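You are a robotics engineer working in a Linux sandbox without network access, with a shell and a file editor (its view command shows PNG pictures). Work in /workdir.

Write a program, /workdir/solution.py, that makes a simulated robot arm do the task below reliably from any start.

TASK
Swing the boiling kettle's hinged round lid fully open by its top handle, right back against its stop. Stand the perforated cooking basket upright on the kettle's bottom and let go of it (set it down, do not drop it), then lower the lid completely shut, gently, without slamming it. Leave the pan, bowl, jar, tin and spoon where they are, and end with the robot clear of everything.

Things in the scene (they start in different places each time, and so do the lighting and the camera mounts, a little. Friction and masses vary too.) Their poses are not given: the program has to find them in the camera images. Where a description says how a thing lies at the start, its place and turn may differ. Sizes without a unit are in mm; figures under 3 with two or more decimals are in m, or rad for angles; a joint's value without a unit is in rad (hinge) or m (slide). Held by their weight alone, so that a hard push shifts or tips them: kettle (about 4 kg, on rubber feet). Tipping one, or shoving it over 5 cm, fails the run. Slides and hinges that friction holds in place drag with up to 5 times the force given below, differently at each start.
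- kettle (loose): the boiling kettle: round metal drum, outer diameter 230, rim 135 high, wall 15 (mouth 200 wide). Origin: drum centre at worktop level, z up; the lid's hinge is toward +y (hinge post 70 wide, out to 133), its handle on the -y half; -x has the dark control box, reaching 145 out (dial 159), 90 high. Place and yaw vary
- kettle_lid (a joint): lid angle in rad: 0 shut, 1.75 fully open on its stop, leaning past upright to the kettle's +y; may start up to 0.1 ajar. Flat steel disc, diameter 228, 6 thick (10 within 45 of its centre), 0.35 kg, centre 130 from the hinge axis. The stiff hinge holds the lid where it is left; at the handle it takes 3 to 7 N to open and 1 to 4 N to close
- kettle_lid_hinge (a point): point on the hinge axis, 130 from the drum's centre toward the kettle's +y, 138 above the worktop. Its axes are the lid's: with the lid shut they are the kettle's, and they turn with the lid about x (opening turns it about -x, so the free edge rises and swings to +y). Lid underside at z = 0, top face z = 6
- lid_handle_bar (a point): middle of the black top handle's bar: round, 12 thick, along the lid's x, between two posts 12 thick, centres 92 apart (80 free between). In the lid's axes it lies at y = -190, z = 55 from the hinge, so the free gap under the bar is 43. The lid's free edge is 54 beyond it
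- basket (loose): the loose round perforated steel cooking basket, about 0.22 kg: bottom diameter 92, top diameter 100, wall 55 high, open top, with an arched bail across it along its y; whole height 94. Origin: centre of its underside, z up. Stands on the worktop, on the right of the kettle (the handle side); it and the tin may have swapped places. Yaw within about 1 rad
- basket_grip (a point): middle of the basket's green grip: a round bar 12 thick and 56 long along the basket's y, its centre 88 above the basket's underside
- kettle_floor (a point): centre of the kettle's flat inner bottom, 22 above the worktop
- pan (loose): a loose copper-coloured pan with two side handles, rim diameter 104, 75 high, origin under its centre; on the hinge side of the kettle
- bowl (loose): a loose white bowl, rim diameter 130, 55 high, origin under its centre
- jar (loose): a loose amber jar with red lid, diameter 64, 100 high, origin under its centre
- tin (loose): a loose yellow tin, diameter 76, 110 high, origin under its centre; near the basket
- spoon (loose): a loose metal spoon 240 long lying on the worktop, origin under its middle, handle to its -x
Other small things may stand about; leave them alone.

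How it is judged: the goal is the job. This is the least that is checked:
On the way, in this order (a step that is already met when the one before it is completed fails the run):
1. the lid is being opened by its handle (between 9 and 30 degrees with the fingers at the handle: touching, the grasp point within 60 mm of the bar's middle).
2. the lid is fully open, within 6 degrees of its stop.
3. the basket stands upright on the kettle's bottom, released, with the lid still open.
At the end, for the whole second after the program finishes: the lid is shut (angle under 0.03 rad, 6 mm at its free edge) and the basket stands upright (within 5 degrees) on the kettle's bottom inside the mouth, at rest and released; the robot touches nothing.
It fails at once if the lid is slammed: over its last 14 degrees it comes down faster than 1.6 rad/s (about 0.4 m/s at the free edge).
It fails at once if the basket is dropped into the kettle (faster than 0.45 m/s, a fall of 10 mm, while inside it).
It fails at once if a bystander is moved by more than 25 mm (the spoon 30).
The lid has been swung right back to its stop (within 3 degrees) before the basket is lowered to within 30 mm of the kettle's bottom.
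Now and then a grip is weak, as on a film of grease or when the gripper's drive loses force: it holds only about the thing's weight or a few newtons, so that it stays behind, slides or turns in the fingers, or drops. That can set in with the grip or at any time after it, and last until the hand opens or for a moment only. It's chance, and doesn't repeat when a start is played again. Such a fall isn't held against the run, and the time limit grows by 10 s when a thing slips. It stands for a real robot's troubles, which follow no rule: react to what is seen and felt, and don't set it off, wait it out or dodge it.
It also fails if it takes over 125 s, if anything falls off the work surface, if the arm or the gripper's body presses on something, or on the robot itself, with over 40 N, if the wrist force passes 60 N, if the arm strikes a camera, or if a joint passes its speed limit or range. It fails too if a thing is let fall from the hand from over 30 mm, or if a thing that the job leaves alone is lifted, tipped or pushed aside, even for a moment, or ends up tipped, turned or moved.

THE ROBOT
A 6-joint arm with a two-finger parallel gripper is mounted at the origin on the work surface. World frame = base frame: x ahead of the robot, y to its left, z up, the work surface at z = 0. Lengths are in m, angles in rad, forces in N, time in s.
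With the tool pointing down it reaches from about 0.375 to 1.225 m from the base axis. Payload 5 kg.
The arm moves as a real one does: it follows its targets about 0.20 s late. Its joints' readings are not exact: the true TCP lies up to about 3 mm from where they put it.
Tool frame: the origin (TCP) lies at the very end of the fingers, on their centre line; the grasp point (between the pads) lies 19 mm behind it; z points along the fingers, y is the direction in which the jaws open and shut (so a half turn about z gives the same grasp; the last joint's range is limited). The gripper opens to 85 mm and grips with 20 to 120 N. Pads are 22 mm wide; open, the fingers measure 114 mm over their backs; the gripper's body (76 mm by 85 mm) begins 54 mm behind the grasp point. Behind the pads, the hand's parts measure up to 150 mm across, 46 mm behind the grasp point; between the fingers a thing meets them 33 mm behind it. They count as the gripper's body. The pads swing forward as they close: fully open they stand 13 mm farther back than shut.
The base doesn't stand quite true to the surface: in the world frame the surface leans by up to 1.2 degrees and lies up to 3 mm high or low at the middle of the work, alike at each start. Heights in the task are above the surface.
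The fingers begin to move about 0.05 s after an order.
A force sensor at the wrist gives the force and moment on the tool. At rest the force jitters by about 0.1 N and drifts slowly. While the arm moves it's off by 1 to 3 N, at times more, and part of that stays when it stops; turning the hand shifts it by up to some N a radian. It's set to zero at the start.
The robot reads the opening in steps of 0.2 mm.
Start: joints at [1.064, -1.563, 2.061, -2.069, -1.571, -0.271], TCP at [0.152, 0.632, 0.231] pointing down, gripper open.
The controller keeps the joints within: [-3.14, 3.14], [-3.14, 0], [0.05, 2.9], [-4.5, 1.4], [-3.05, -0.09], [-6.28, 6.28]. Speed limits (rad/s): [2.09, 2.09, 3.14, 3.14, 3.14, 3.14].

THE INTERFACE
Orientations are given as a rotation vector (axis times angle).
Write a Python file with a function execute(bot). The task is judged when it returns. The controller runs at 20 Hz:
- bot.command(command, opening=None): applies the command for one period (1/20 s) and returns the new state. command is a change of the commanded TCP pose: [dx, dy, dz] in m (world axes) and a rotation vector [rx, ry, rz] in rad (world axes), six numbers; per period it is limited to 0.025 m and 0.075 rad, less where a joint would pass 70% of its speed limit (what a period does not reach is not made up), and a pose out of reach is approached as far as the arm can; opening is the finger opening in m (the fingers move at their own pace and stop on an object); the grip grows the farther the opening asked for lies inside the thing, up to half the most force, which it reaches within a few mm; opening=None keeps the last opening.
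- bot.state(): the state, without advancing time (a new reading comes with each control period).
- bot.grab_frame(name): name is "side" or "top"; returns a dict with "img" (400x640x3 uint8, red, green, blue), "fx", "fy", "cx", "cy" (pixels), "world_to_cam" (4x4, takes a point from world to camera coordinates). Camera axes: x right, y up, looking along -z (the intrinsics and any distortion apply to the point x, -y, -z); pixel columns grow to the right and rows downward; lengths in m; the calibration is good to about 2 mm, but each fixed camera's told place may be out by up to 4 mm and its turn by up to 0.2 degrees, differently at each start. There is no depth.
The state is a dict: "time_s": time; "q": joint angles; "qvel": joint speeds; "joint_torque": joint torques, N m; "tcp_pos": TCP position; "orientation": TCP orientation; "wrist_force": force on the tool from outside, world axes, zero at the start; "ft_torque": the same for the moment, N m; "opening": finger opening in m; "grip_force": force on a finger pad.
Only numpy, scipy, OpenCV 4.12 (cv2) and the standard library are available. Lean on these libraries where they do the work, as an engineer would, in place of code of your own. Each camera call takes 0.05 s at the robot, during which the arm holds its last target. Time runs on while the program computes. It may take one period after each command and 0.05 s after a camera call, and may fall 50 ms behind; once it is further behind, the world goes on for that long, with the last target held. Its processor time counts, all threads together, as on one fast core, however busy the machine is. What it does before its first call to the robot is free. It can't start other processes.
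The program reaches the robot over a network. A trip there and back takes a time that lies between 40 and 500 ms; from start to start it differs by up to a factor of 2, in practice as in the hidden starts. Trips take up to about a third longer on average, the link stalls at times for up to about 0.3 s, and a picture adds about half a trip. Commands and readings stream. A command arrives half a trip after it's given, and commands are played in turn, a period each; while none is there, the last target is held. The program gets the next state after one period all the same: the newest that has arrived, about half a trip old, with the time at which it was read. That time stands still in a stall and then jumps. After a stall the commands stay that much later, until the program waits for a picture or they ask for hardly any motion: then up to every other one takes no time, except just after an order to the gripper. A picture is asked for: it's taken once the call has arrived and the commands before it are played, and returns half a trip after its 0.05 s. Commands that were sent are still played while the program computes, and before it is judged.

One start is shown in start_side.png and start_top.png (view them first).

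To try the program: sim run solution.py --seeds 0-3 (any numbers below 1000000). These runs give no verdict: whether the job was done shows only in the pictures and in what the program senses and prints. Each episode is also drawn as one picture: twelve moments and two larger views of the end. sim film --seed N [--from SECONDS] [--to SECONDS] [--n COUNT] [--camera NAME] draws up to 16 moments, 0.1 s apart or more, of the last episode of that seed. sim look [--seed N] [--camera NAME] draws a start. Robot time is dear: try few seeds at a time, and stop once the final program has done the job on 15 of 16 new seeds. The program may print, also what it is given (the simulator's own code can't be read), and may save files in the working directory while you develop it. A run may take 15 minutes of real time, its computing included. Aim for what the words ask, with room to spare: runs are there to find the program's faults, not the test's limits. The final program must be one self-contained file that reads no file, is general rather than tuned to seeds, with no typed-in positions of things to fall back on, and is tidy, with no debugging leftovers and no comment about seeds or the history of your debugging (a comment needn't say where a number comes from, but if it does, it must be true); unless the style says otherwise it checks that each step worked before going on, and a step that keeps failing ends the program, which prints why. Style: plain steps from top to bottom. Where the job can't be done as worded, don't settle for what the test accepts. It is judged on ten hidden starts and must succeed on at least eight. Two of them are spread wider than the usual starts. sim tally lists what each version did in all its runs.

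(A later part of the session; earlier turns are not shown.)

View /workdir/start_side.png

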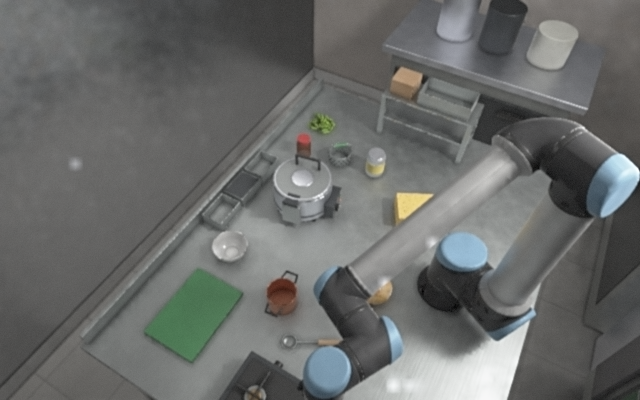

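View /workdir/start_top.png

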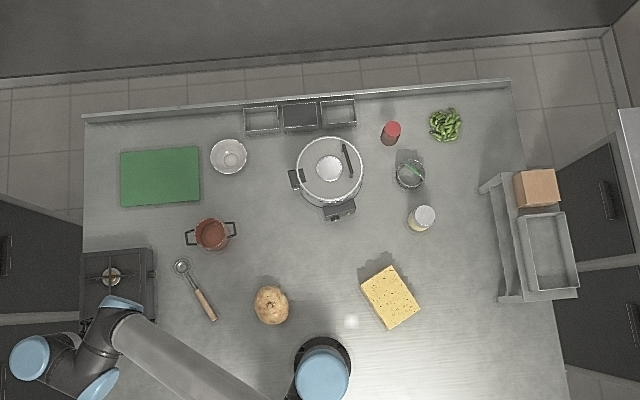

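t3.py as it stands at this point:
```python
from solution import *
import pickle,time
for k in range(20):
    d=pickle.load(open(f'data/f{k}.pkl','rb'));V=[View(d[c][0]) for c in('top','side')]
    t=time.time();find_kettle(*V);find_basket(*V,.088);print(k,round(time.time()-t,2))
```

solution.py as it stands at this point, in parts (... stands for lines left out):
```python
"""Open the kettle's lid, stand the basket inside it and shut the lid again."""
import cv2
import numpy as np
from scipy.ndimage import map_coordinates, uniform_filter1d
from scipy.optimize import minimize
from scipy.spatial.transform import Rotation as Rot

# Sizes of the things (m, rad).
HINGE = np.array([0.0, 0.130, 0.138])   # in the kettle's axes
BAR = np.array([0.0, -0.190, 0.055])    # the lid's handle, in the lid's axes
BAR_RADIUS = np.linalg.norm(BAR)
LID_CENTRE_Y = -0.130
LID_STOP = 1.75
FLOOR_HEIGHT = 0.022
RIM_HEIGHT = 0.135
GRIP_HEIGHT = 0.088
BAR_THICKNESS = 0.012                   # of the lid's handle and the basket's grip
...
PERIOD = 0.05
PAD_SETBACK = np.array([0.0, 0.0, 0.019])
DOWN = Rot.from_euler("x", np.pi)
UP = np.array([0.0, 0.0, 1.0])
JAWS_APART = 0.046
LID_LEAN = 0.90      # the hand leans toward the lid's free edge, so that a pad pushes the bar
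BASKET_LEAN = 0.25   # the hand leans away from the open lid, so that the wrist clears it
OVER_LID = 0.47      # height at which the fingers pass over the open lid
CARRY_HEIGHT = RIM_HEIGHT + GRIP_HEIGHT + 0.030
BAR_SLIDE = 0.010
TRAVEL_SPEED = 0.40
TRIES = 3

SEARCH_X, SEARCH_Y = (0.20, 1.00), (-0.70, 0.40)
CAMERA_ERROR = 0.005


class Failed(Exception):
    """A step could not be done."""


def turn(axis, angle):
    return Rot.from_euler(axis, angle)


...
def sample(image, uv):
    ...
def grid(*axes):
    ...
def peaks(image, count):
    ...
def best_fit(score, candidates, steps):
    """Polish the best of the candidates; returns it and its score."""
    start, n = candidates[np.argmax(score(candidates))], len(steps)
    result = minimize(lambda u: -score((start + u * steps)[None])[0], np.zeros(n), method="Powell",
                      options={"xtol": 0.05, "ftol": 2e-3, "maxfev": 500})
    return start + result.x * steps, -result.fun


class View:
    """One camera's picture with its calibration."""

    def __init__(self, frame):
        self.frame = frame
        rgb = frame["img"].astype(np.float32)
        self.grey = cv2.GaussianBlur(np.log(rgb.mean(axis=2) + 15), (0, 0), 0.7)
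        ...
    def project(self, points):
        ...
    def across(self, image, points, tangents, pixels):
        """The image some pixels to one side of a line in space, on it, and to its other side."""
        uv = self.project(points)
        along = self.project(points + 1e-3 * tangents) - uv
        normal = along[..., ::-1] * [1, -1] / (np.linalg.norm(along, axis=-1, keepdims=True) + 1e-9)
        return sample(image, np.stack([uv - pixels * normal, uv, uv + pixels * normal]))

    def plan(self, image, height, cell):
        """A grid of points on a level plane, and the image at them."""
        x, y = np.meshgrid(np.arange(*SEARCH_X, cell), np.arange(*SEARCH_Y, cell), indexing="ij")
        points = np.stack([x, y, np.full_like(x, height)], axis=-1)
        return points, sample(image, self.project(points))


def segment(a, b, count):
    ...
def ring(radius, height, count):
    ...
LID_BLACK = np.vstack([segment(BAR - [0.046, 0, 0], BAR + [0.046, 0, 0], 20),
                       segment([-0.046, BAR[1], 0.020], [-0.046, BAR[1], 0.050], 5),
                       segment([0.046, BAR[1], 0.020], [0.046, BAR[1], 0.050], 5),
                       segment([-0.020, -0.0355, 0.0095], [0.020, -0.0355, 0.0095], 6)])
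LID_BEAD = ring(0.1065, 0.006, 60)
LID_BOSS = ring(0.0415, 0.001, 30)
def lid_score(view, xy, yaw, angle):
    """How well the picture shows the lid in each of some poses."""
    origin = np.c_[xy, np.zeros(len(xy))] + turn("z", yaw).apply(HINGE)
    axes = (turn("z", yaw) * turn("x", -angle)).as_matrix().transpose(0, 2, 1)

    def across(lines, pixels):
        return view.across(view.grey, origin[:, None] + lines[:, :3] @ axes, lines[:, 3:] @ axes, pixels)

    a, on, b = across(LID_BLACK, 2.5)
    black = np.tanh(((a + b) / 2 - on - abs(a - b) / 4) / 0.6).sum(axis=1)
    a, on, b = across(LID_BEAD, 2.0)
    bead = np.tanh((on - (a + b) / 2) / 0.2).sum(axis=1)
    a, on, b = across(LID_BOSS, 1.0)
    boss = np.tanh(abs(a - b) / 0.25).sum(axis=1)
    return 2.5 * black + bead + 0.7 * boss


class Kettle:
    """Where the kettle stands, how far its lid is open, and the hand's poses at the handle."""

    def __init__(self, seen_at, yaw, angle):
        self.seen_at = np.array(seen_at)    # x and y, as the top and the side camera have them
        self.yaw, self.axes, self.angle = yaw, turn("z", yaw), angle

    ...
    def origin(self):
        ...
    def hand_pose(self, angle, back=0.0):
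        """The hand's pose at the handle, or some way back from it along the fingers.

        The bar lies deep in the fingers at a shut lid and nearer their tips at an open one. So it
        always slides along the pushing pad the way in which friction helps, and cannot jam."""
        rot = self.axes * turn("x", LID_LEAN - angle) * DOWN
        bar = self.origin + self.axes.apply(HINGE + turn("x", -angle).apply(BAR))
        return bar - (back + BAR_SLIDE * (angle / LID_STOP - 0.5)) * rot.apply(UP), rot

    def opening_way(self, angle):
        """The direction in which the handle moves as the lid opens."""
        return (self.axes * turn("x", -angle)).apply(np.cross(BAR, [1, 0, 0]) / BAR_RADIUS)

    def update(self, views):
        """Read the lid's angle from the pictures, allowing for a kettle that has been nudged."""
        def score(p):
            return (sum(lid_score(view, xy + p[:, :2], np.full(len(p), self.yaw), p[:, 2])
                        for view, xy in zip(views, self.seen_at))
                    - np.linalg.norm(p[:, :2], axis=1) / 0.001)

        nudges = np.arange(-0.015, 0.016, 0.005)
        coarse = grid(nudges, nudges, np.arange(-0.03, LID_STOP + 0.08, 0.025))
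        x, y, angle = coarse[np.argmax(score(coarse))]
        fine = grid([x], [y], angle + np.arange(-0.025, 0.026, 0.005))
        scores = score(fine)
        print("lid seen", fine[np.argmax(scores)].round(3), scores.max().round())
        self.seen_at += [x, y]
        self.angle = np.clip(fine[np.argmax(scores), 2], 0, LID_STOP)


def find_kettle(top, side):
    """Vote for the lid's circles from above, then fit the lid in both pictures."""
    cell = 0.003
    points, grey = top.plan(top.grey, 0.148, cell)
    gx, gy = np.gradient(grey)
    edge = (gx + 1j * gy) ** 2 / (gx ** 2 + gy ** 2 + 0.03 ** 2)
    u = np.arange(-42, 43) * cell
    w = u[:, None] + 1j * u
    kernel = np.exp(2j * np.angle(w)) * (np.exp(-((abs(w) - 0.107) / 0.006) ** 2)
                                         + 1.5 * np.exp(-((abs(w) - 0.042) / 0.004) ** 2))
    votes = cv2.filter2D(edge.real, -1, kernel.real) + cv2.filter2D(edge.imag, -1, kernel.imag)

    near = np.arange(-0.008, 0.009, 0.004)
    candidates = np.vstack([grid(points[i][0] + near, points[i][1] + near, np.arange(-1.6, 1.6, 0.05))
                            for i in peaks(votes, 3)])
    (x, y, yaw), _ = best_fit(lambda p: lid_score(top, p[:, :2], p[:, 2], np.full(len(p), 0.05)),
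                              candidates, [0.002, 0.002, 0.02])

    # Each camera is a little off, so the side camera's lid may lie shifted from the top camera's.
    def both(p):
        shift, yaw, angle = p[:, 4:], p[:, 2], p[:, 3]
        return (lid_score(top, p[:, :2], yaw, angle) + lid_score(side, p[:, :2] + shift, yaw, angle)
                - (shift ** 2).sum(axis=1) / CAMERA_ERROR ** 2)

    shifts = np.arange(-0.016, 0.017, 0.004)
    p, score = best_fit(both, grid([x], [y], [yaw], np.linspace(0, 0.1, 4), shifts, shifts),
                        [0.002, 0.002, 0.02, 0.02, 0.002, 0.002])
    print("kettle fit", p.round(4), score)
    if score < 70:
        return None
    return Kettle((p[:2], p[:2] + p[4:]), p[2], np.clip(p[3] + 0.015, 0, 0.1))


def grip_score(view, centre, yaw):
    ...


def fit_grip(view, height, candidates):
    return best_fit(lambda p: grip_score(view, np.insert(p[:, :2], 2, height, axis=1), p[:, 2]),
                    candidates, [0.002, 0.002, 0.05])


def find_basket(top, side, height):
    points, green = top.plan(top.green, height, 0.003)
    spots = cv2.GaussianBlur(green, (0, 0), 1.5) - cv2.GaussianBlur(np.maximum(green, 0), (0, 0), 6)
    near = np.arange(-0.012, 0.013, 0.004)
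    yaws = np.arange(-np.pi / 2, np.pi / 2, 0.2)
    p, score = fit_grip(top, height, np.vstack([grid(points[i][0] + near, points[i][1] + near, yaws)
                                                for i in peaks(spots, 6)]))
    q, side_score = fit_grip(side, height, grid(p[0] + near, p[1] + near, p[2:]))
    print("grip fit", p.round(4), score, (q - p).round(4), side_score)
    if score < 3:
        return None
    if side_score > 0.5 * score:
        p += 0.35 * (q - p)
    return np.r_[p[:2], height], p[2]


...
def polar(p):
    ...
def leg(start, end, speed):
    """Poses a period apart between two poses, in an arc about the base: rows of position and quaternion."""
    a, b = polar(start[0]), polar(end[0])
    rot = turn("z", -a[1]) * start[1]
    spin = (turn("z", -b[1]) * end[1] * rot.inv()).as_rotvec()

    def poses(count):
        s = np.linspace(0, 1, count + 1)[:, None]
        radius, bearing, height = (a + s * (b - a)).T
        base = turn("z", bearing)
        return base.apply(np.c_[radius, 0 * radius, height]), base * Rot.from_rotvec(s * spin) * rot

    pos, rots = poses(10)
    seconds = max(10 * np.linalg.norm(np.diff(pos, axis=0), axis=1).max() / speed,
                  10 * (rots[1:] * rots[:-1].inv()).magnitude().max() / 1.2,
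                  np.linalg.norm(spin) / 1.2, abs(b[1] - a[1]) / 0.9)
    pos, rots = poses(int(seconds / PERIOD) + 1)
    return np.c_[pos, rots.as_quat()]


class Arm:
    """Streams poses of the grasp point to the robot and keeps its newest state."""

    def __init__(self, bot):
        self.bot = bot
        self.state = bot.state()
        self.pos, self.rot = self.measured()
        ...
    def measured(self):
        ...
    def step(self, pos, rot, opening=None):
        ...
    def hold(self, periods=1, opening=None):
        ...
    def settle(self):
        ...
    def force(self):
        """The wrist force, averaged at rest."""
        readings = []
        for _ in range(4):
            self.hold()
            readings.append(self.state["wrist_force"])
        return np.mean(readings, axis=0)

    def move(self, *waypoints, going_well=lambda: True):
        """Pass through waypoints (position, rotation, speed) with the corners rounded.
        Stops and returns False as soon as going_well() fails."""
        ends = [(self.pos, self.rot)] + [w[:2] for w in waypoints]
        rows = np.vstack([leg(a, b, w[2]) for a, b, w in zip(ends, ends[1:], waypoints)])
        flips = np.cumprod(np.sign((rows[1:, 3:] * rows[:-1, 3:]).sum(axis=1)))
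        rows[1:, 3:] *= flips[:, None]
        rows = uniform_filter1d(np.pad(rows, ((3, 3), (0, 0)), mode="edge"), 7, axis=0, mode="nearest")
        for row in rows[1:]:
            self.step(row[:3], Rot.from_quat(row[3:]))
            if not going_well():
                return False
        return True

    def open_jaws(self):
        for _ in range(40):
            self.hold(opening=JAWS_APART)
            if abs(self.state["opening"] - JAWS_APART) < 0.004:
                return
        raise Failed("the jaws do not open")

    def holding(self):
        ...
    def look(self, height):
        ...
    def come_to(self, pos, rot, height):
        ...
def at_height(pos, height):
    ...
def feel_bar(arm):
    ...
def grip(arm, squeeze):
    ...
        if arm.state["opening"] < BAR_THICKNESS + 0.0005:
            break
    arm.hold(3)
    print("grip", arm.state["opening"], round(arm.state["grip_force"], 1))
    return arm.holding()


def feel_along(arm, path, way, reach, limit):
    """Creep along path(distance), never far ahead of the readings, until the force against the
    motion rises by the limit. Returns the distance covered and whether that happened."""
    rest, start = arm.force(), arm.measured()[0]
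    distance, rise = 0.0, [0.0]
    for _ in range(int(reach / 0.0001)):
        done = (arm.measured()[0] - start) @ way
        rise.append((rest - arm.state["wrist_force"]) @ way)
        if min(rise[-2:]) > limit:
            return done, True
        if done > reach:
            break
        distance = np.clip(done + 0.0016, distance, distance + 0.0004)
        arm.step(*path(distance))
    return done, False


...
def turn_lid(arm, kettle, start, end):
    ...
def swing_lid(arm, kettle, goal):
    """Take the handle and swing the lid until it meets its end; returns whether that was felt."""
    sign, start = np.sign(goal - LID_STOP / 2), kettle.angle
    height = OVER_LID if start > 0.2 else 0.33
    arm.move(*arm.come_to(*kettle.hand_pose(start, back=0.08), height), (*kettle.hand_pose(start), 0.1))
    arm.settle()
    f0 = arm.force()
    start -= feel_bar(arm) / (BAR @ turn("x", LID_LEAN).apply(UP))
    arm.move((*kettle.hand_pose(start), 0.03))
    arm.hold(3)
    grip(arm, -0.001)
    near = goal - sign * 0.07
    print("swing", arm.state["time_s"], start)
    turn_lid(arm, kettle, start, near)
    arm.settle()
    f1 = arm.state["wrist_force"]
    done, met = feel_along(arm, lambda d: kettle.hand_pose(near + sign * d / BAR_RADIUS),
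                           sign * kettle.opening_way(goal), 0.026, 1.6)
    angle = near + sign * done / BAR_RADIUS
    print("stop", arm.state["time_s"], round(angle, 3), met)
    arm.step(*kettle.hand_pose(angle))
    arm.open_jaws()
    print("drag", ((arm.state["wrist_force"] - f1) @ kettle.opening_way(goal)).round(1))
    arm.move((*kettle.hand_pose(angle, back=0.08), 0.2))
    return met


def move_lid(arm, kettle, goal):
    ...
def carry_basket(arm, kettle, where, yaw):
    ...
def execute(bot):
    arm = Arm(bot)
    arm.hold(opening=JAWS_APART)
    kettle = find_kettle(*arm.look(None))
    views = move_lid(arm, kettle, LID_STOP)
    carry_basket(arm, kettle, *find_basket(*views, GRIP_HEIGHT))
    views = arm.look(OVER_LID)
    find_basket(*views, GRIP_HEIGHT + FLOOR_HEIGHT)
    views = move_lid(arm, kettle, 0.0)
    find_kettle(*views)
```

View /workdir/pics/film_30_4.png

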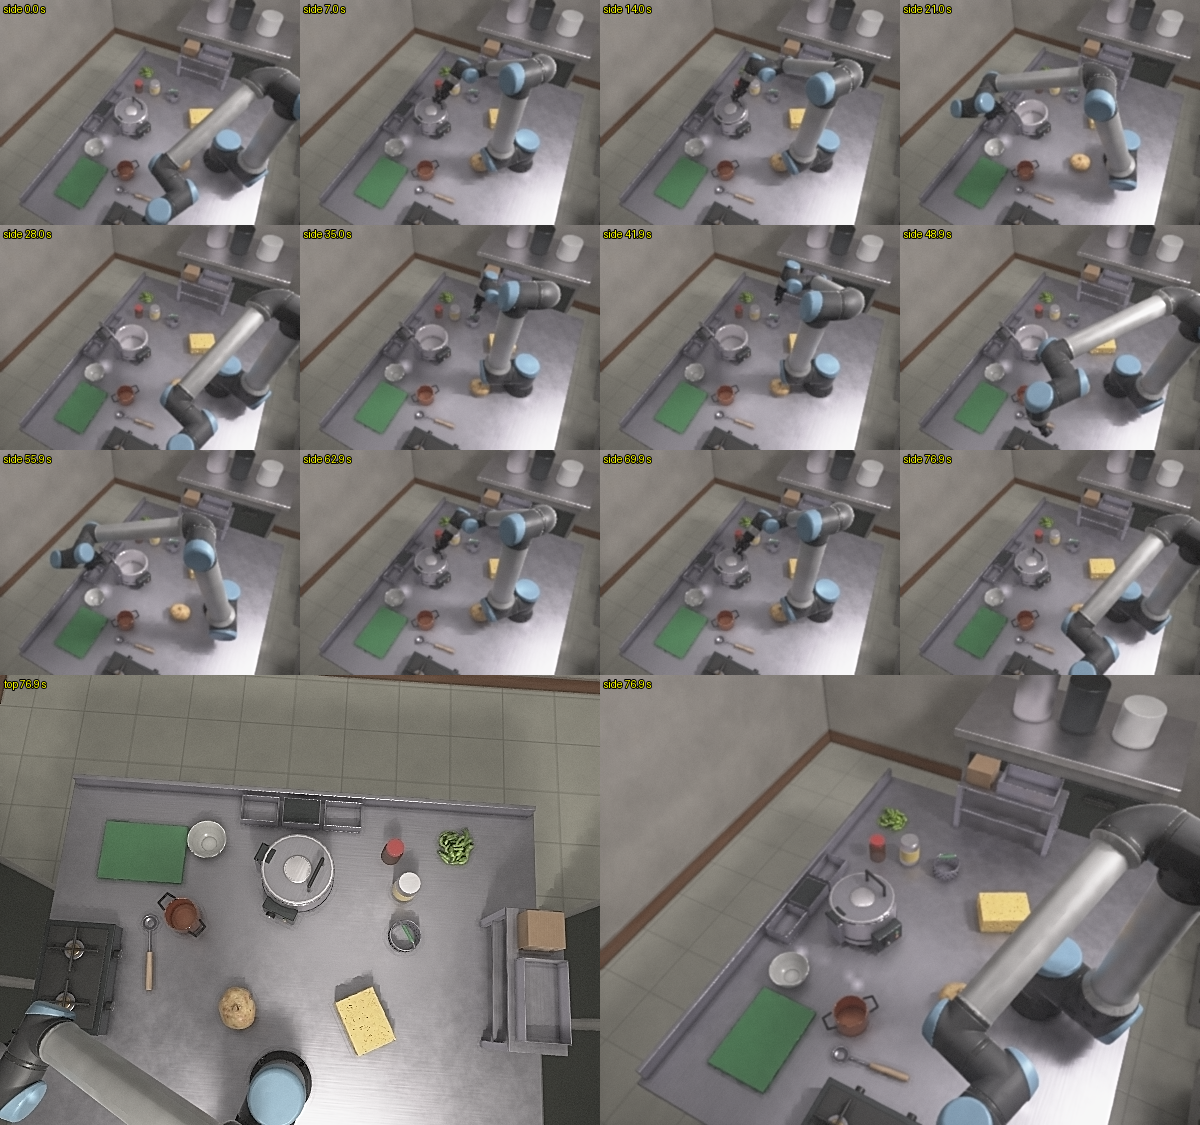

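```bash
cd /workdir; cat > v.py <<'E'
from solution import *
import pickle
T=[]
for k in (2,3,4,5,6,8,9):
    _,F=pickle.load(open(f'logs/l{k}.pkl','rb'));V=[View(f[2]) for f in F]
    kt=find_kettle(*V[:2]);j=6 if k in(4,5) else 4
    T.append(np.vstack([cv2.resize(cv2.getRectSubPix(v.frame['img'],(90,90),tuple(map(float,v.project(kt.origin+[0,0,.13]))))[...,::-1],None,fx=3,fy=3,interpolation=cv2.INTER_CUBIC) for v in V[j:j+2]]))
cv2.imwrite('pics/z.png',np.hstack(T))
E
python3 v.py >/dev/null
```

View /workdir/pics/z.png

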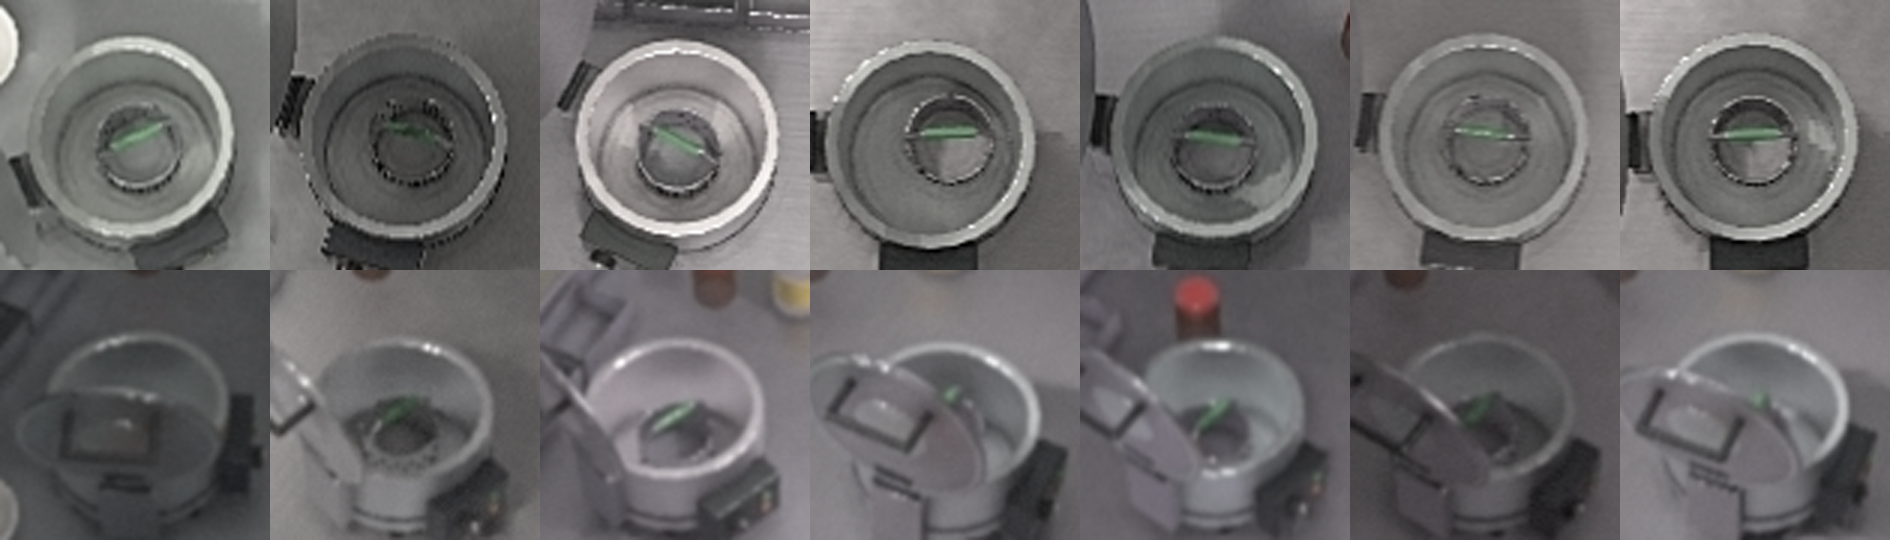

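```bash
cd /workdir; cat > solution.py <<'E'
"""Open the kettle's lid, stand the basket inside it and shut the lid again.

Each step is followed by a look with both cameras, which checks it and locates things for the next.
The cameras bring the hand to within some millimetres; the rest is done by touch.
"""
import cv2
import numpy as np
from scipy.ndimage import map_coordinates, uniform_filter1d
from scipy.optimize import minimize
from scipy.spatial.transform import Rotation as Rot

# The things (m, rad).
HINGE = np.array([0.0, 0.130, 0.138])   # in the kettle's axes
BAR = np.array([0.0, -0.190, 0.055])    # the lid's handle, in the lid's axes
BAR_RADIUS = np.linalg.norm(BAR)
LID_CENTRE_Y = -0.130
LID_SHUT, LID_OPEN = 0.0, 1.75
MOUTH_RADIUS = 0.100
FLOOR_HEIGHT = 0.022
RIM_HEIGHT = 0.135
GRIP_HEIGHT = 0.088                     # above the basket's underside
BASKET_RADIUS, BASKET_WALL = 0.050, 0.055
BAR_THICKNESS = 0.012                   # of the lid's handle and of the basket's grip

# The robot and the cameras.
PERIOD = 0.05
PAD_SETBACK = np.array([0.0, 0.0, 0.019])
UP = np.array([0.0, 0.0, 1.0])
DOWN = Rot.from_euler("x", np.pi)
SEARCH_X, SEARCH_Y = (0.15, 1.00), (-0.75, 0.40)
CAMERA_ERROR = 0.005

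# How the job is done.
JAWS_APART = 0.046
JAWS_ON_HANDLE = 0.013   # loose: a clamped handle would let errors in the arc rock the kettle
JAWS_ON_BASKET = 0.0109  # about 17 N: ample for the weight, and it gives before it can press hard
LID_LEAN = 0.90          # the hand leans toward the lid's free edge, so that a pad pushes the bar
BASKET_LEAN = 0.25       # the hand leans away from the open lid, so that the wrist clears it
OVER_OPEN_LID, OVER_SHUT_LID = 0.47, 0.33
CARRY_HEIGHT = RIM_HEIGHT + GRIP_HEIGHT + 0.030
FAST = 0.40
TRIES = 3


class Failed(Exception):
    """A step could not be done."""


def turn(axis, angle):
    return Rot.from_euler(axis, angle)


def at_height(pos, height):
    return np.r_[pos[:2], height]


# ---------------------------------------------------------------- seeing

def sample(image, uv):
    return map_coordinates(image, [uv[..., 1], uv[..., 0]], order=1, mode="nearest")


def grid(*axes):
    return np.stack(np.meshgrid(*axes, indexing="ij"), axis=-1).reshape(-1, len(axes))


def peaks(image, count):
    found = np.argwhere(image == cv2.dilate(image, np.ones((15, 15))))
    return [tuple(i) for i in found[np.argsort(-image[tuple(found.T)])[:count]]]


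def best_fit(score, candidates, steps):
    """Polish the best of the candidates; returns it and its score."""
    start = candidates[np.argmax(score(candidates))]
    result = minimize(lambda u: -score((start + u * steps)[None])[0], np.zeros(len(steps)),
                      method="Powell", options={"xtol": 0.05, "ftol": 2e-3, "maxfev": 500})
    return start + result.x * steps, -result.fun


class View:
    """One camera's picture with its calibration."""

    def __init__(self, frame):
        self.frame = frame
        rgb = frame["img"].astype(np.float32)
        self.grey = cv2.GaussianBlur(np.log(rgb.mean(axis=2) + 15), (0, 0), 0.7)
        r, g, b = cv2.split(cv2.GaussianBlur(rgb, (0, 0), 0.7))
        self.green = (g - np.maximum(r, b) - 0.5 * np.maximum(r - b, 0)) / (g + 30)

    def project(self, points):
        f, m = self.frame, self.frame["world_to_cam"]
        p = points @ m[:3, :3].T + m[:3, 3]
        return np.stack([f["cx"] - f["fx"] * p[..., 0] / p[..., 2],
                         f["cy"] + f["fy"] * p[..., 1] / p[..., 2]], axis=-1)

    def across(self, image, points, tangents, pixels):
        """The image some pixels to one side of a line in space, on it, and to its other side."""
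        uv = self.project(points)
        along = self.project(points + 1e-3 * tangents) - uv
        normal = along[..., ::-1] * [1, -1] / (np.linalg.norm(along, axis=-1, keepdims=True) + 1e-9)
        return sample(image, np.stack([uv - pixels * normal, uv, uv + pixels * normal]))

    def plan(self, image, height, cell):
        """A grid of points on a level plane, and the image at them."""
        x, y = np.meshgrid(np.arange(*SEARCH_X, cell), np.arange(*SEARCH_Y, cell), indexing="ij")
        points = np.stack([x, y, np.full_like(x, height)], axis=-1)
        return points, sample(image, self.project(points))


def segment(a, b, count):
    along = np.subtract(b, a)
    return np.hstack([np.linspace(a, b, count), np.tile(along / np.linalg.norm(along), (count, 1))])


def ring(y, z, radius, count):
    a = np.linspace(0, 2 * np.pi, count, endpoint=False)
    c, s = np.cos(a), np.sin(a)
    return np.c_[radius * c, y + radius * s, np.full(count, z), -s, c, 0 * a]


# Lines that show in the pictures, as rows of point and tangent. The lid's are in its own axes:
# the black handle and hinge leaf, the bright bead round its edge, and the boss in its middle.
LID_BLACK = np.vstack([segment(BAR - [0.046, 0, 0], BAR + [0.046, 0, 0], 20),
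                       segment([-0.046, BAR[1], 0.020], [-0.046, BAR[1], 0.050], 5),
                       segment([0.046, BAR[1], 0.020], [0.046, BAR[1], 0.050], 5),
                       segment([-0.020, -0.0355, 0.0095], [0.020, -0.0355, 0.0095], 6)])
LID_BEAD = ring(LID_CENTRE_Y, 0.006, 0.1065, 60)
LID_BOSS = ring(LID_CENTRE_Y, 0.001, 0.0415, 30)
BASKET_RIM = ring(0.0, BASKET_WALL - GRIP_HEIGHT, BASKET_RADIUS, 48)   # from the middle of the grip


def lid_score(view, xy, yaw, angle):
    """How well the picture shows the lid in each of some poses."""
    yaw, angle = np.broadcast_to(yaw, len(xy)).copy(), np.broadcast_to(angle, len(xy))
    origin = np.c_[xy, np.zeros(len(xy))] + turn("z", yaw).apply(HINGE)
    axes = (turn("z", yaw) * turn("x", -angle)).as_matrix().transpose(0, 2, 1)

    def across(lines, pixels):
        return view.across(view.grey, origin[:, None] + lines[:, :3] @ axes, lines[:, 3:] @ axes, pixels)

    a, on, b = across(LID_BLACK, 2.5)
    black = np.tanh(((a + b) / 2 - on - abs(a - b) / 4) / 0.6).sum(axis=1)
    a, on, b = across(LID_BEAD, 2.0)
    bead = np.tanh((on - (a + b) / 2) / 0.2).sum(axis=1)
    a, on, b = across(LID_BOSS, 1.0)
    boss = np.tanh(abs(a - b) / 0.25).sum(axis=1)
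    return 2.5 * black + bead + 0.7 * boss


class Kettle:
    """Where the kettle stands, how far its lid is open, and the hand's poses at the handle."""

    def __init__(self, seen_at, yaw, angle):
        self.seen_at = np.array(seen_at)    # x and y, as the top and the side camera have them
        self.yaw, self.axes, self.angle = yaw, turn("z", yaw), angle

    @property
    def origin(self):
        return np.r_[[0.6, 0.4] @ self.seen_at, 0.0]

    def hand_pose(self, angle, back=0.0):
        """The hand's pose at the handle, or some way back from it along the fingers.

        The bar lies deep in the fingers at a shut lid and nearer their tips at an open one, so it
        tends to slide along the pushing pad the way in which friction helps the swing."""
        rot = self.axes * turn("x", LID_LEAN - angle) * DOWN
        bar = self.origin + self.axes.apply(HINGE + turn("x", -angle).apply(BAR))
        return bar - (back - 0.005 + 0.013 * angle / LID_OPEN) * rot.apply(UP), rot

    def opening_way(self, angle):
        """The direction in which the handle moves as the lid opens."""
        return (self.axes * turn("x", -angle)).apply(np.cross(BAR, [1, 0, 0]) / BAR_RADIUS)

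    def update(self, views):
        """Read the lid's angle from the pictures, allowing for a kettle that has been nudged."""
        def score(p):
            nudge = np.linalg.norm(p[:, :2], axis=1)
            return (sum(lid_score(view, xy + p[:, :2], self.yaw, p[:, 2])
                        for view, xy in zip(views, self.seen_at)) - 20 * np.tanh(nudge / 0.004))

        nudges = np.arange(-0.015, 0.016, 0.005)
        coarse = grid(nudges, nudges, np.arange(-0.03, LID_OPEN + 0.08, 0.025))
        x, y, angle = coarse[np.argmax(score(coarse))]
        fine = grid([x], [y], angle + np.arange(-0.025, 0.026, 0.005))
        self.seen_at += [x, y]
        self.angle = np.clip(fine[np.argmax(score(fine)), 2], LID_SHUT, LID_OPEN)


def find_kettle(top, side):
    """Vote for the lid's circles from above, then fit the nearly shut lid in both pictures."""
    cell = 0.003
    points, grey = top.plan(top.grey, 0.148, cell)
    gx, gy = np.gradient(grey)
    edge = (gx + 1j * gy) ** 2 / (gx ** 2 + gy ** 2 + 0.03 ** 2)
    u = np.arange(-42, 43) * cell
    w = u[:, None] + 1j * u
    kernel = np.exp(2j * np.angle(w)) * (np.exp(-((abs(w) - 0.107) / 0.006) ** 2)
                                         + 1.5 * np.exp(-((abs(w) - 0.042) / 0.004) ** 2))
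    votes = cv2.filter2D(edge.real, -1, kernel.real) + cv2.filter2D(edge.imag, -1, kernel.imag)

    near = np.arange(-0.008, 0.009, 0.004)
    candidates = np.vstack([grid(points[i][0] + near, points[i][1] + near, np.arange(-1.6, 1.6, 0.05))
                            for i in peaks(votes, 3)])
    (x, y, yaw), _ = best_fit(lambda p: lid_score(top, p[:, :2], p[:, 2], 0.05),
                              candidates, [0.002, 0.002, 0.02])

    # Each camera is a little off, so the side camera's lid may lie shifted from the top camera's.
    def both(p):
        xy, yaw, angle, shift = p[:, :2], p[:, 2], p[:, 3], p[:, 4:]
        return (lid_score(top, xy, yaw, angle) + lid_score(side, xy + shift, yaw, angle)
                - (shift ** 2).sum(axis=1) / CAMERA_ERROR ** 2)

    shifts = np.arange(-0.016, 0.017, 0.004)
    p, score = best_fit(both, grid([x], [y], [yaw], np.linspace(0, 0.1, 4), shifts, shifts),
                        [0.002, 0.002, 0.02, 0.02, 0.002, 0.002])
    return Kettle((p[:2], p[:2] + p[4:]), p[2], np.clip(p[3], 0.0, 0.1)) if score > 80 else None


def fit_grip(view, height, candidates):
    """The best level green bar at a height, as x, y and yaw, and its score."""
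    def score(p):
        along = turn("z", p[:, 2]).apply([0, 1, 0])[:, None]
        centre = np.insert(p[:, :2], 2, height, axis=1)[:, None]
        a, on, b = view.across(view.green, centre + np.linspace(-0.028, 0.028, 15)[:, None] * along, along, 3.5)
        return 100 * (on - np.maximum(a, b) / 2 - (a + b) / 4).mean(axis=1)

    return best_fit(score, candidates, [0.002, 0.002, 0.05])


def stands_upright(top, grip_pos):
    """Whether the best circle of the basket's size near the grip lies right under it."""
    near = np.arange(-0.036, 0.037, 0.002)
    shifts = grid(near, near, [0.0])
    a, on, b = top.across(top.grey, (grip_pos + shifts)[:, None] + BASKET_RIM[:, :3], BASKET_RIM[:, 3:], 1.5)
    score = np.tanh((abs(on - a) + abs(on - b)) / 0.4).mean(axis=1)
    return np.linalg.norm(shifts[np.argmax(score)]) < 0.012


class Basket:
    """The basket as the cameras show it: its grip's place and yaw, and how it stands."""

    def __init__(self, pos, yaw, upright, in_kettle):
        self.pos, self.yaw, self.upright, self.in_kettle = pos, yaw, upright, in_kettle


def find_basket(top, side, kettle):
    """Find the green grip from above, and refine it from the side where it is not hidden."""
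    height = GRIP_HEIGHT
    points, green = top.plan(top.green, height, 0.003)
    spots = cv2.GaussianBlur(green, (0, 0), 1.5) - cv2.GaussianBlur(np.maximum(green, 0), (0, 0), 6)
    near, yaws = np.arange(-0.012, 0.013, 0.004), np.arange(-np.pi / 2, np.pi / 2, 0.2)
    p, score = fit_grip(top, height, np.vstack([grid(points[i][0] + near, points[i][1] + near, yaws)
                                                for i in peaks(spots, 8)]))
    if score < 3:
        return None
    in_kettle = np.linalg.norm(p[:2] - kettle.origin[:2]) < MOUTH_RADIUS
    if in_kettle:
        height += FLOOR_HEIGHT
        p, score = fit_grip(top, height, grid(p[0] + near, p[1] + near, p[2:]))
    upright = stands_upright(top, np.r_[p[:2], height])
    q, side_score = fit_grip(side, height, grid(p[0] + near, p[1] + near, p[2:]))
    if side_score > 0.6 * score and np.linalg.norm(q[:2] - p[:2]) < 4 * CAMERA_ERROR:
        p += 0.35 * (q - p)
    return Basket(np.r_[p[:2], height], p[2], upright, in_kettle)


# ---------------------------------------------------------------- moving

def leg(start, end, speed):
    """Poses a period apart between two poses, in an arc about the base: rows of position and quaternion."""
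    a, b = (np.array([np.hypot(p[0], p[1]), np.arctan2(p[1], p[0]), p[2]]) for p in (start[0], end[0]))
    rot = turn("z", -a[1]) * start[1]
    spin = (turn("z", -b[1]) * end[1] * rot.inv()).as_rotvec()

    def poses(count):
        s = np.linspace(0, 1, count + 1)[:, None]
        radius, bearing, height = (a + s * (b - a)).T
        base = turn("z", bearing)
        return base.apply(np.c_[radius, 0 * radius, height]), base * Rot.from_rotvec(s * spin) * rot

    pos, rots = poses(10)
    seconds = max(10 * np.linalg.norm(np.diff(pos, axis=0), axis=1).max() / speed,
                  10 * (rots[1:] * rots[:-1].inv()).magnitude().max() / 1.2,
                  np.linalg.norm(spin) / 1.2, abs(b[1] - a[1]) / 0.9)
    pos, rots = poses(int(seconds / PERIOD) + 1)
    return np.c_[pos, rots.as_quat()]


class Arm:
    """Streams poses of the grasp point to the robot and keeps its newest state."""

    def __init__(self, bot):
        self.bot = bot
        self.state = bot.state()
        self.pos, self.rot = self.home = self.measured()
        self.untouched = 0    # readings in a row with no force on the pads

    def measured(self):
        rot = Rot.from_rotvec(self.state["orientation"])
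        return self.state["tcp_pos"] - rot.apply(PAD_SETBACK), rot

    def step(self, pos, rot, opening=None):
        move = pos + rot.apply(PAD_SETBACK) - self.pos - self.rot.apply(PAD_SETBACK)
        state = self.bot.command(np.r_[move, (rot * self.rot.inv()).as_rotvec()], opening)
        if state["time_s"] > self.state["time_s"]:
            self.untouched = self.untouched + 1 if state["grip_force"] < 0.2 else 0
        self.state, self.pos, self.rot = state, pos, rot

    def hold(self, periods=1, opening=None):
        for _ in range(periods):
            self.step(self.pos, self.rot, opening)

    def wait(self, until, opening=None):
        """Hold still until a condition is met; returns False if that takes over two seconds."""
        for _ in range(40):
            self.hold(opening=opening)
            if until():
                return True
        return False

    def settle(self):
        """Wait for the arm to come to rest at its target; returns whether it got there."""
        if self.wait(lambda: np.linalg.norm(self.measured()[0] - self.pos) < 0.003
                     and abs(self.state["qvel"]).max() < 0.01):
            return True
        self.pos, self.rot = self.measured()
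        return False

    def force(self):
        """The wrist force, averaged at rest."""
        readings = []
        for _ in range(4):
            self.hold()
            readings.append(self.state["wrist_force"])
        return np.mean(readings, axis=0)

    def move(self, *waypoints, going_well=lambda: True):
        """Pass through waypoints (position, rotation, speed) with the corners rounded.
        Stops and returns False as soon as going_well() fails."""
        ends = [(self.pos, self.rot)] + [w[:2] for w in waypoints]
        rows = np.vstack([leg(a, b, w[2]) for a, b, w in zip(ends, ends[1:], waypoints)])
        rows[1:, 3:] *= np.cumprod(np.sign((rows[1:, 3:] * rows[:-1, 3:]).sum(axis=1)))[:, None]
        rows = uniform_filter1d(np.pad(rows, ((3, 3), (0, 0)), mode="edge"), 7, axis=0, mode="nearest")
        for row in rows[1:]:
            self.step(row[:3], Rot.from_quat(row[3:]))
            if not going_well():
                return False
        return True

    def beside_home(self, bearing, height):
        swing = turn("z", bearing)
        return at_height(swing.apply(self.home[0]), height), swing * self.home[1], FAST

    def look(self, crossing_height=None):
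        """Go to where the arm hides nothing, crossing the worktop at a height, and take both pictures."""
        over = [] if crossing_height is None else [(at_height(self.pos, crossing_height), self.rot, FAST),
                                                   self.beside_home(-0.15, crossing_height)]
        self.move(*over, self.beside_home(0.15, self.home[0][2] + 0.03))
        self.hold(4)
        views = [View(self.bot.grab_frame(name)) for name in ("top", "side")]
        self.settle()
        return views

    def reach(self, before, pos, rot, crossing_height):
        """Come from the lookout by way of a point before the pose; returns whether the pose is reached."""
        self.move(self.beside_home(-0.15, crossing_height), (at_height(before, crossing_height), rot, FAST),
                  (before, rot, 0.3))
        free = self.state["wrist_force"]
        return (self.move((pos, rot, 0.1), going_well=lambda: np.linalg.norm(self.state["wrist_force"] - free) < 15)
                and self.settle())

    def open_jaws(self):
        if not self.wait(lambda: self.state["opening"] > JAWS_APART - 0.004, JAWS_APART):
            raise Failed("the jaws do not open")

    def feel_bar(self):
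        """Close slowly until a finger meets a bar; returns how far that is off centre along tool y."""
        rest, across = self.force(), self.rot.apply([0, 1, 0])
        for i in range(80):
            self.hold(opening=max(JAWS_APART - 0.0007 * i, BAR_THICKNESS))
            push, gap = (self.state["wrist_force"] - rest) @ across, self.state["opening"] - BAR_THICKNESS
            if abs(push) > 0.6 or gap < 0.001:
                break
        self.hold(opening=self.state["opening"] + 0.001)
        return np.sign(push) * max(gap, 0) / 2

    def feel_along(self, path, way, reach, limit):
        """Creep along path(distance), never far ahead of the readings, until the force against the
        motion rises by the limit, and stay there. Returns whether that happened within reach."""
        rest, start = self.force(), self.measured()[0]
        distance, rise = 0.0, [0.0]
        for _ in range(int(reach / 0.0001)):
            done = (self.measured()[0] - start) @ way
            rise.append((rest - self.state["wrist_force"]) @ way)
            if min(rise[-2:]) > limit:
                self.step(*path(done))
                return True
            if done > reach:
                break
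            distance = np.clip(done + 0.0016, distance, distance + 0.0004)
            self.step(*path(distance))
        return False


# ---------------------------------------------------------------- the job

def turn_lid(arm, kettle, start, end):
    """Lead the handle from one angle to another; returns False if it is lost or meets resistance."""
    free, origin, contact = arm.state["wrist_force"], arm.measured()[0], True
    for t in np.linspace(0, 1, int((0.8 + 2.2 * abs(end - start)) / PERIOD)):
        arm.step(*kettle.hand_pose(start + (end - start) * (1 - np.cos(np.pi * t)) / 2))
        if np.linalg.norm(arm.measured()[0] - origin) > 0.03:
            contact = arm.untouched < 10 and arm.state["opening"] < JAWS_ON_HANDLE + 0.010
        if not contact or np.linalg.norm(arm.state["wrist_force"] - free) > 35:
            return False
    return True


def swing_lid(arm, kettle, goal):
    """Take the handle and lead the lid to one of its ends; returns whether that end was felt."""
    sign = 1 if goal == LID_OPEN else -1
    near, run_up = goal - sign * 0.07, goal - sign * 0.12
    angle = kettle.angle
    if not arm.reach(kettle.hand_pose(angle, back=0.08)[0], *kettle.hand_pose(angle),
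                     OVER_OPEN_LID if angle > 0.2 else OVER_SHUT_LID):
        return False
    angle -= arm.feel_bar() / (BAR @ turn("x", LID_LEAN).apply(UP))
    arm.move((*kettle.hand_pose(angle), 0.03))
    arm.hold(3)
    arm.hold(6, JAWS_ON_HANDLE)

    # The end shows as a rise over the hinge's drag, so the lid must be moving toward it beforehand.
    if sign * (angle - run_up) > 0:
        turn_lid(arm, kettle, angle, run_up)
        angle = run_up
    return (turn_lid(arm, kettle, angle, near) and arm.settle()
            and arm.feel_along(lambda d: kettle.hand_pose(near + sign * d / BAR_RADIUS),
                               sign * kettle.opening_way(goal), reach=0.026, limit=1.6)
            and arm.state["opening"] < JAWS_ON_HANDLE + 0.004)


def move_lid(arm, kettle, goal):
    """Swing the lid to one of its ends until both touch and sight agree; returns the last pictures."""
    for _ in range(TRIES):
        felt = swing_lid(arm, kettle, goal)
        arm.open_jaws()
        arm.move((arm.pos - 0.08 * arm.rot.apply(UP), arm.rot, 0.2))
        views = arm.look(OVER_SHUT_LID if felt and goal == LID_SHUT else OVER_OPEN_LID)
        kettle.update(views)
        if felt and abs(kettle.angle - goal) < 0.06:
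            return views
        print(f"The lid is seen at {kettle.angle:.2f} rad, and its end was {'' if felt else 'not '}felt.")
    raise Failed(f"the lid could not be brought to {goal:.2f} rad")


def carry_basket(arm, kettle, basket):
    """Take the basket by its grip and lower it into the kettle; returns whether the bottom was felt."""
    hand = turn("x", BASKET_LEAN) * turn("z", -np.pi / 2) * DOWN
    pick_rot, place_rot = turn("z", basket.yaw) * hand, kettle.axes * hand
    low = kettle.origin + (FLOOR_HEIGHT + GRIP_HEIGHT + 0.010) * UP
    if not arm.reach(basket.pos + 0.07 * UP, basket.pos, pick_rot, OVER_OPEN_LID):
        return False
    pick = basket.pos + arm.feel_bar() * pick_rot.apply([0, 1, 0])
    arm.move((pick, pick_rot, 0.03))
    arm.hold(3)
    arm.hold(8, JAWS_ON_BASKET)
    return (arm.wait(lambda: arm.state["grip_force"] > 1 and arm.state["opening"] < BAR_THICKNESS + 0.002)
            and arm.move((at_height(pick, CARRY_HEIGHT), pick_rot, 0.2),
                         (at_height(low, CARRY_HEIGHT), place_rot, 0.25),
                         (low + 0.02 * UP, place_rot, 0.15), (low, place_rot, 0.04),
                         going_well=lambda: arm.untouched < 2)
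            and arm.settle()
            and arm.feel_along(lambda d: (low - d * UP, place_rot), -UP, reach=0.020, limit=2.0))


def load_basket(arm, kettle, views):
    """Carry the basket into the kettle until it is seen standing there."""
    for attempt in range(TRIES + 1):
        basket = find_basket(*views, kettle)
        if basket is None:
            raise Failed("the basket is not to be seen")
        if not basket.upright:
            raise Failed("the basket has fallen over")
        if basket.in_kettle:
            return
        if attempt < TRIES:
            if not carry_basket(arm, kettle, basket):
                print("The basket was not felt to arrive on the kettle's bottom.")
            arm.open_jaws()
            views = arm.look(OVER_OPEN_LID)
    raise Failed("the basket could not be carried into the kettle")


def execute(bot):
    arm = Arm(bot)
    try:
        arm.hold(opening=JAWS_APART)
        for _ in range(TRIES):
            kettle = find_kettle(*arm.look())
            if kettle:
                break
        else:
            raise Failed("the kettle is not to be seen")
        views = move_lid(arm, kettle, LID_OPEN)
        load_basket(arm, kettle, views)
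        move_lid(arm, kettle, LID_SHUT)
        print("Done: the basket stands in the kettle and the lid is shut.")
    except Failed as reason:
        print(f"Stopped: {reason}.")
E
cat > wrap.txt <<'E'

_execute=execute
def _tr(o,n,f):
    g=getattr(o,n) if o else globals()[n]
    def w(*a,**k):
        r=g(*a,**k);print(n,'%.1f'%_B[0].log[-1][2]['time_s'],f(r,*a));return r
    setattr(o,n,w) if o else globals().__setitem__(n,w)
_B=[]
_tr(None,'find_kettle',lambda r,*a:r and (r.seen_at.round(3).tolist(),round(float(r.yaw),2),round(float(r.angle),3)))
_tr(None,'find_basket',lambda r,*a:r and (r.pos.round(3).tolist(),round(float(r.yaw),2),bool(r.upright),bool(r.in_kettle)))
_tr(Kettle,'update',lambda r,k,*a:(k.seen_at[0].round(3).tolist(),round(float(k.angle),3)))
_tr(Arm,'feel_bar',lambda r,*a:round(r*1e3,1))
_tr(Arm,'feel_along',lambda r,arm,path,*a:(r,round(float(np.linalg.norm(arm.pos-path(0)[0]))*1e3,1),round(arm.state['grip_force'],1)))
def execute(bot):
    import pickle,os,time
    class B:
        def __init__(s): s.log=[];s.frames=[];s.st=None
        def state(s): return bot.state()
        def command(s,c,o=None):
            r=bot.command(c,o);s.log.append((np.array(c),o,r));return r
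        def grab_frame(s,n):
            f=bot.grab_frame(n);s.frames.append((n,len(s.log),f));return f
    b=B();_B.append(b)
    try: _execute(b)
    finally:
        k=len(os.listdir('/workdir/logs'))
        print('log',k)
        pickle.dump((b.log,b.frames),open('/workdir/logs/l%d.pkl'%k,'wb'))
E
cat > t4.py <<'E'
import solution as S
from solution import *
import pickle,glob
def su(top,g):
    near = np.arange(-0.036, 0.037, 0.002);shifts = grid(near, near, [0.0])
    a, on, b = top.across(top.grey, (g + shifts)[:, None] + BASKET_RIM[:, :3], BASKET_RIM[:, 3:], 1.5)
    s = np.tanh((abs(on - a) + abs(on - b)) / 0.4).mean(axis=1);d=np.linalg.norm(shifts,axis=1)
    print((shifts[s.argmax()][:2]*1e3).round(),s.max().round(2),s[d>=.012].max().round(2),np.median(s).round(2),end=' | ');return d[s.argmax()]<.012
S.stands_upright=su
for k in range(20):
    d=pickle.load(open(f'data/f{k}.pkl','rb'));V=[View(d[c][0]) for c in('top','side')]
    kt=find_kettle(*V);b=find_basket(*V,kt);print(k,kt.origin.round(3),round(kt.yaw,2),round(kt.angle,3),b.pos.round(3),b.upright)
for k in (2,3,4,5,6,8,9):
    _,F=pickle.load(open(f'logs/l{k}.pkl','rb'));V=[View(f[2]) for f in F]
    kt=find_kettle(*V[:2]);j=6 if k in(4,5) else 4
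    b=find_basket(*V[j:j+2],kt);kt.update(V[j:j+2]);print(k,b.upright,b.in_kettle,kt.angle,kt.origin)
E
python3 t4.py
```

```text
[-6.  6.] 0.66 0.66 0.25 | 0 [0.585 0.053 0.   ] 0.41 0.028 [ 0.583 -0.37   0.088] True
[-6.  8.] 0.67 0.62 0.26 | 1 [ 0.533 -0.071  0.   ] -0.42 0.064 [ 0.45  -0.267  0.088] True
[-4.  4.] 0.65 0.56 0.26 | 2 [0.522 0.008 0.   ] -0.36 0.03 [ 0.597 -0.324  0.088] True
[-2.  4.] 0.73 0.58 0.25 | 3 [ 0.445 -0.018  0.   ] 0.07 0.002 [ 0.388 -0.313  0.088] True
[-8.  8.] 0.64 0.61 0.26 | 4 [ 0.584 -0.045  0.   ] -0.19 0.0 [ 0.517 -0.394  0.088] True
[-2.  6.] 0.72 0.64 0.28 | 5 [ 0.641 -0.005  0.   ] -0.37 0.04 [ 0.473 -0.359  0.088] True
[-2.  6.] 0.62 0.58 0.26 | 6 [0.511 0.006 0.   ] -0.1 0.096 [ 0.52  -0.289  0.088] True
[0. 4.] 0.77 0.6 0.26 | 7 [0.511 0.05  0.   ] -0.25 0.014 [ 0.334 -0.308  0.088] True
[-6.  4.] 0.75 0.64 0.33 | 8 [0.644 0.016 0.   ] 0.26 0.088 [ 0.627 -0.288  0.088] True
[-4.  4.] 0.65 0.63 0.28 | 9 [ 0.634 -0.173  0.   ] 0.25 0.04 [ 0.536 -0.408  0.088] True
[0. 8.] 0.7 0.66 0.28 | 10 [ 0.633 -0.012  0.   ] -0.3 0.028 [ 0.505 -0.431  0.088] True
[-6.  4.] 0.69 0.64 0.29 | 11 [0.505 0.026 0.   ] -0.4 0.019 [ 0.502 -0.268  0.088] True
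[-4. -2.] 0.95 0.83 0.35 | 12 [0.45  0.034 0.   ] -0.27 0.05 [ 0.456 -0.373  0.088] True
[-6.  2.] 0.6 0.54 0.24 | 13 [0.602 0.06  0.   ] -0.2 0.0 [ 0.62  -0.286  0.088] True
[-6.  2.] 0.95 0.84 0.29 | 14 [0.453 0.024 0.   ] -0.22 0.026 [ 0.587 -0.245  0.088] True
[-6.  4.] 0.96 0.87 0.37 | 15 [ 0.64  -0.155  0.   ] 0.34 0.053 [ 0.503 -0.434  0.088] True
[-8.  2.] 0.88 0.83 0.34 | 16 [ 0.47 -0.14  0.  ] -0.13 0.076 [ 0.565 -0.376  0.088] True
[-8.  6.] 0.52 0.52 0.24 | 17 [ 0.622 -0.087  0.   ] -0.12 0.02 [ 0.53  -0.33   0.088] True
[-4.  4.] 0.66 0.64 0.29 | 18 [ 0.591 -0.118  0.   ] -0.37 0.074 [ 0.516 -0.375  0.088] True
[-4.  4.] 0.89 0.77 0.31 | 19 [ 0.547 -0.021  0.   ] -0.39 0.066 [ 0.567 -0.268  0.088] True
[-6. -2.] 0.71 0.66 0.33 | 2 True True 1.735 [0.58471194 0.0529967  0.        ]
[-6.  0.] 0.75 0.74 0.36 | 3 True True 1.75 [0.52216868 0.00784744 0.        ]
[-6.  0.] 0.82 0.72 0.38 | 4 True True 0.0 [ 0.6411137  -0.00458482  0.        ]
[-4.  0.] 0.74 0.64 0.36 | 5 True True 1.645 [ 0.44996372 -0.00293953  0.        ]
[-6. -4.] 0.65 0.62 0.33 | 6 True True 1.745 [ 0.58426767 -0.04536571  0.        ]
[-4.  0.] 0.56 0.49 0.25 | 8 True True 1.75 [0.5111342  0.00574988 0.        ]
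[-4. -2.] 0.8 0.66 0.33 | 9 True True 1.75 [ 0.44496372 -0.01793953  0.        ]
```

```bash
cd /workdir; python3 - <<'E'
s=open('solution.py').read()
def rep(a,b):
    global s
    assert s.count(a)==1,a
    s=s.replace(a,b)
rep('BASKET_RIM = ring(0.0, BASKET_WALL - GRIP_HEIGHT, BASKET_RADIUS, 48)   # from the middle of the grip','BASKET_WALL = ring(0.0, 0.030 - GRIP_HEIGHT, 0.048, 48)   # halfway up, from the middle of the grip')
rep('BASKET_RADIUS, BASKET_WALL = 0.050, 0.055\n','')
s=s.replace('BASKET_RIM','BASKET_WALL')
rep('near = np.arange(-0.036, 0.037, 0.002)','near = np.arange(-0.060, 0.061, 0.002)')
rep('< 0.012\n','< 0.020\n')
rep('def lid_score(view, xy, yaw, angle):','def lid_score(view, xy, yaw, angle, circles=1.0):')
rep('return 2.5 * black + bead + 0.7 * boss','return 2.5 * black + circles * (bead + 0.7 * boss)')
open('solution.py','w').write(s)
E
sed -i 's/BASKET_RIM/BASKET_WALL/g;s/-0.036, 0.037/-0.06,0.061/;s/\.012/.02/g' t4.py; python3 t4.py | cut -c1-32 | paste - - -
cat > t5.py <<'E'
from solution import *
import pickle,glob
A=np.arange(-.03,1.83,.01)
for k in range(2,10):
    _,F=pickle.load(open(f'logs/l{k}.pkl','rb'));V=[View(f[2]) for f in F]
    kt=find_kettle(*V[:2])
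    for j in range(2,len(V),2):
        o=[]
        for c in(0,.25,.5,1):
            s=sum(lid_score(v,np.tile(xy,(len(A),1)),kt.yaw,A,c) for v,xy in zip(V[j:j+2],kt.seen_at))
            a=A[s.argmax()];o.append('%5.2f %4.0f %4.0f'%(a,s.max(),s[abs(A-a)>.2].max()))
        print(k,j,' | '.join(o))
E
python3 t5.py
```

```text
[-2.  2.] 0.67 0.52 0.17 | 0 [0.	[-2.  2.] 0.73 0.43 0.23 | 1 [ 0	[ 4. -4.] 0.65 0.43 0.2 | 2 [0.5
[ 2. -4.] 0.71 0.43 0.19 | 3 [ 0	[ 0. -2.] 0.65 0.47 0.19 | 4 [ 0	[-2. -4.] 0.69 0.52 0.19 | 5 [ 0
[-2.  4.] 0.59 0.41 0.2 | 6 [0.5	[ 4. -2.] 0.75 0.45 0.19 | 7 [0.	[ 4. -2.] 0.77 0.56 0.23 | 8 [0.
[ 4. -6.] 0.68 0.44 0.18 | 9 [ 0	[2. 4.] 0.65 0.45 0.18 | 10 [ 0.	[-4.  2.] 0.69 0.55 0.21 | 11 [0
[ -4. -10.] 0.94 0.74 0.28 | 12 	[ 2. -4.] 0.58 0.4 0.18 | 13 [0.	[ 0. -4.] 0.94 0.79 0.2 | 14 [0.
[ 2. -2.] 0.95 0.68 0.29 | 15 [ 	[ 0. -8.] 0.89 0.68 0.24 | 16 [ 	[-4.  4.] 0.56 0.36 0.18 | 17 [ 
[-2.  2.] 0.68 0.51 0.22 | 18 [ 	[ 4. -2.] 0.88 0.66 0.23 | 19 [ 	[-2.  0.] 0.68 0.48 0.33 | 2 Tru
[-4.  0.] 0.77 0.56 0.35 | 3 Tru	[6. 0.] 0.79 0.52 0.37 | 4 True 	[-4.  0.] 0.75 0.54 0.34 | 5 Tru
[-10.   0.] 0.65 0.49 0.33 | 6 T	[-2. -2.] 0.57 0.37 0.25 | 8 Tru	[-2.  2.] 0.8 0.52 0.35 | 9 True
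2 2  1.74   35   13 |  1.74   41   16 |  1.74   47   19 |  1.74   59   41
2 4  1.74   34   10 |  1.74   40   13 |  1.73   46   19 |  1.73   58   47
2 6 -0.01   94   23 | -0.01  115   26 | -0.01  136   30 | -0.01  179   36
3 2  1.76   99   18 |  1.76   99   20 |  1.76   98   22 |  1.76   97   34
3 4  1.76  100   18 |  1.76   99   20 |  1.76   99   22 |  1.76   98   34
3 6 -0.02   99   12 | -0.02  122   14 | -0.02  144   15 | -0.02  189   26
4 2  1.68   46   12 |  1.67   48   12 |  1.67   52   24 |  1.67   60   55
4 4  1.74   48   13 |  1.73   51   12 |  1.73   56   19 |  1.73   66   50
4 6  1.74   49   11 |  1.73   51   12 |  1.73   56   31 | -0.03   69   67
4 8 -0.03   87    7 | -0.03  114    8 | -0.03  140   10 | -0.03  193   13
5 2  1.61   35    4 |  1.61   37    8 |  1.61   39   12 |  1.60   45   19
5 4  1.46   11    7 |  1.46   15    5 |  1.45   19    6 |  1.45   27   15
5 6  1.46   11    7 |  1.45   16    8 |  1.45   20   11 |  1.45   29   18
5 8  0.20   11    7 |  0.20   15   11 |  0.19   19   14 |  0.18   28   22
5 10  0.20   12    6 |  0.20   16   10 |  0.19   20   14 |  0.18   29   22
5 12  0.20   12    7 |  0.20   16   11 |  0.19   20   15 |  0.18   29   22
6 2  1.75   55   15 |  1.75   58   17 |  1.75   61   19 |  1.75   67   31
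6 4  1.75   54   15 |  1.75   58   18 |  1.75   62   21 |  1.75   69   39
6 6 -0.01   92   13 | -0.01  120   14 | -0.01  147   15 | -0.01  201   23
7 2  1.74   49   13 |  1.73   51   13 |  1.73   56   19 |  1.73   66   50
7 4  1.74   48   12 |  1.73   51   12 |  1.73   56   18 |  1.73   65   49
7 6 -0.02   98    8 | -0.02  127    9 | -0.02  156   10 | -0.02  214   13
8 2  1.75   57   13 |  1.75   58   16 |  1.75   60   20 |  1.75   63   39
8 4  1.75   59   12 |  1.75   61   16 |  1.75   63   19 |  1.75   66   47
8 6  0.00   96   24 |  0.00  116   25 |  0.00  137   27 |  0.01  178   31
9 2  1.75   91   26 |  1.75   90   28 |  1.75   88   30 |  1.75   85   41
9 4  1.75   91   23 |  1.75   91   25 |  1.75   90   27 |  1.75   89   52
9 6 -0.01  106   31 | -0.01  128   35 | -0.01  151   38 | -0.01  195   45
```

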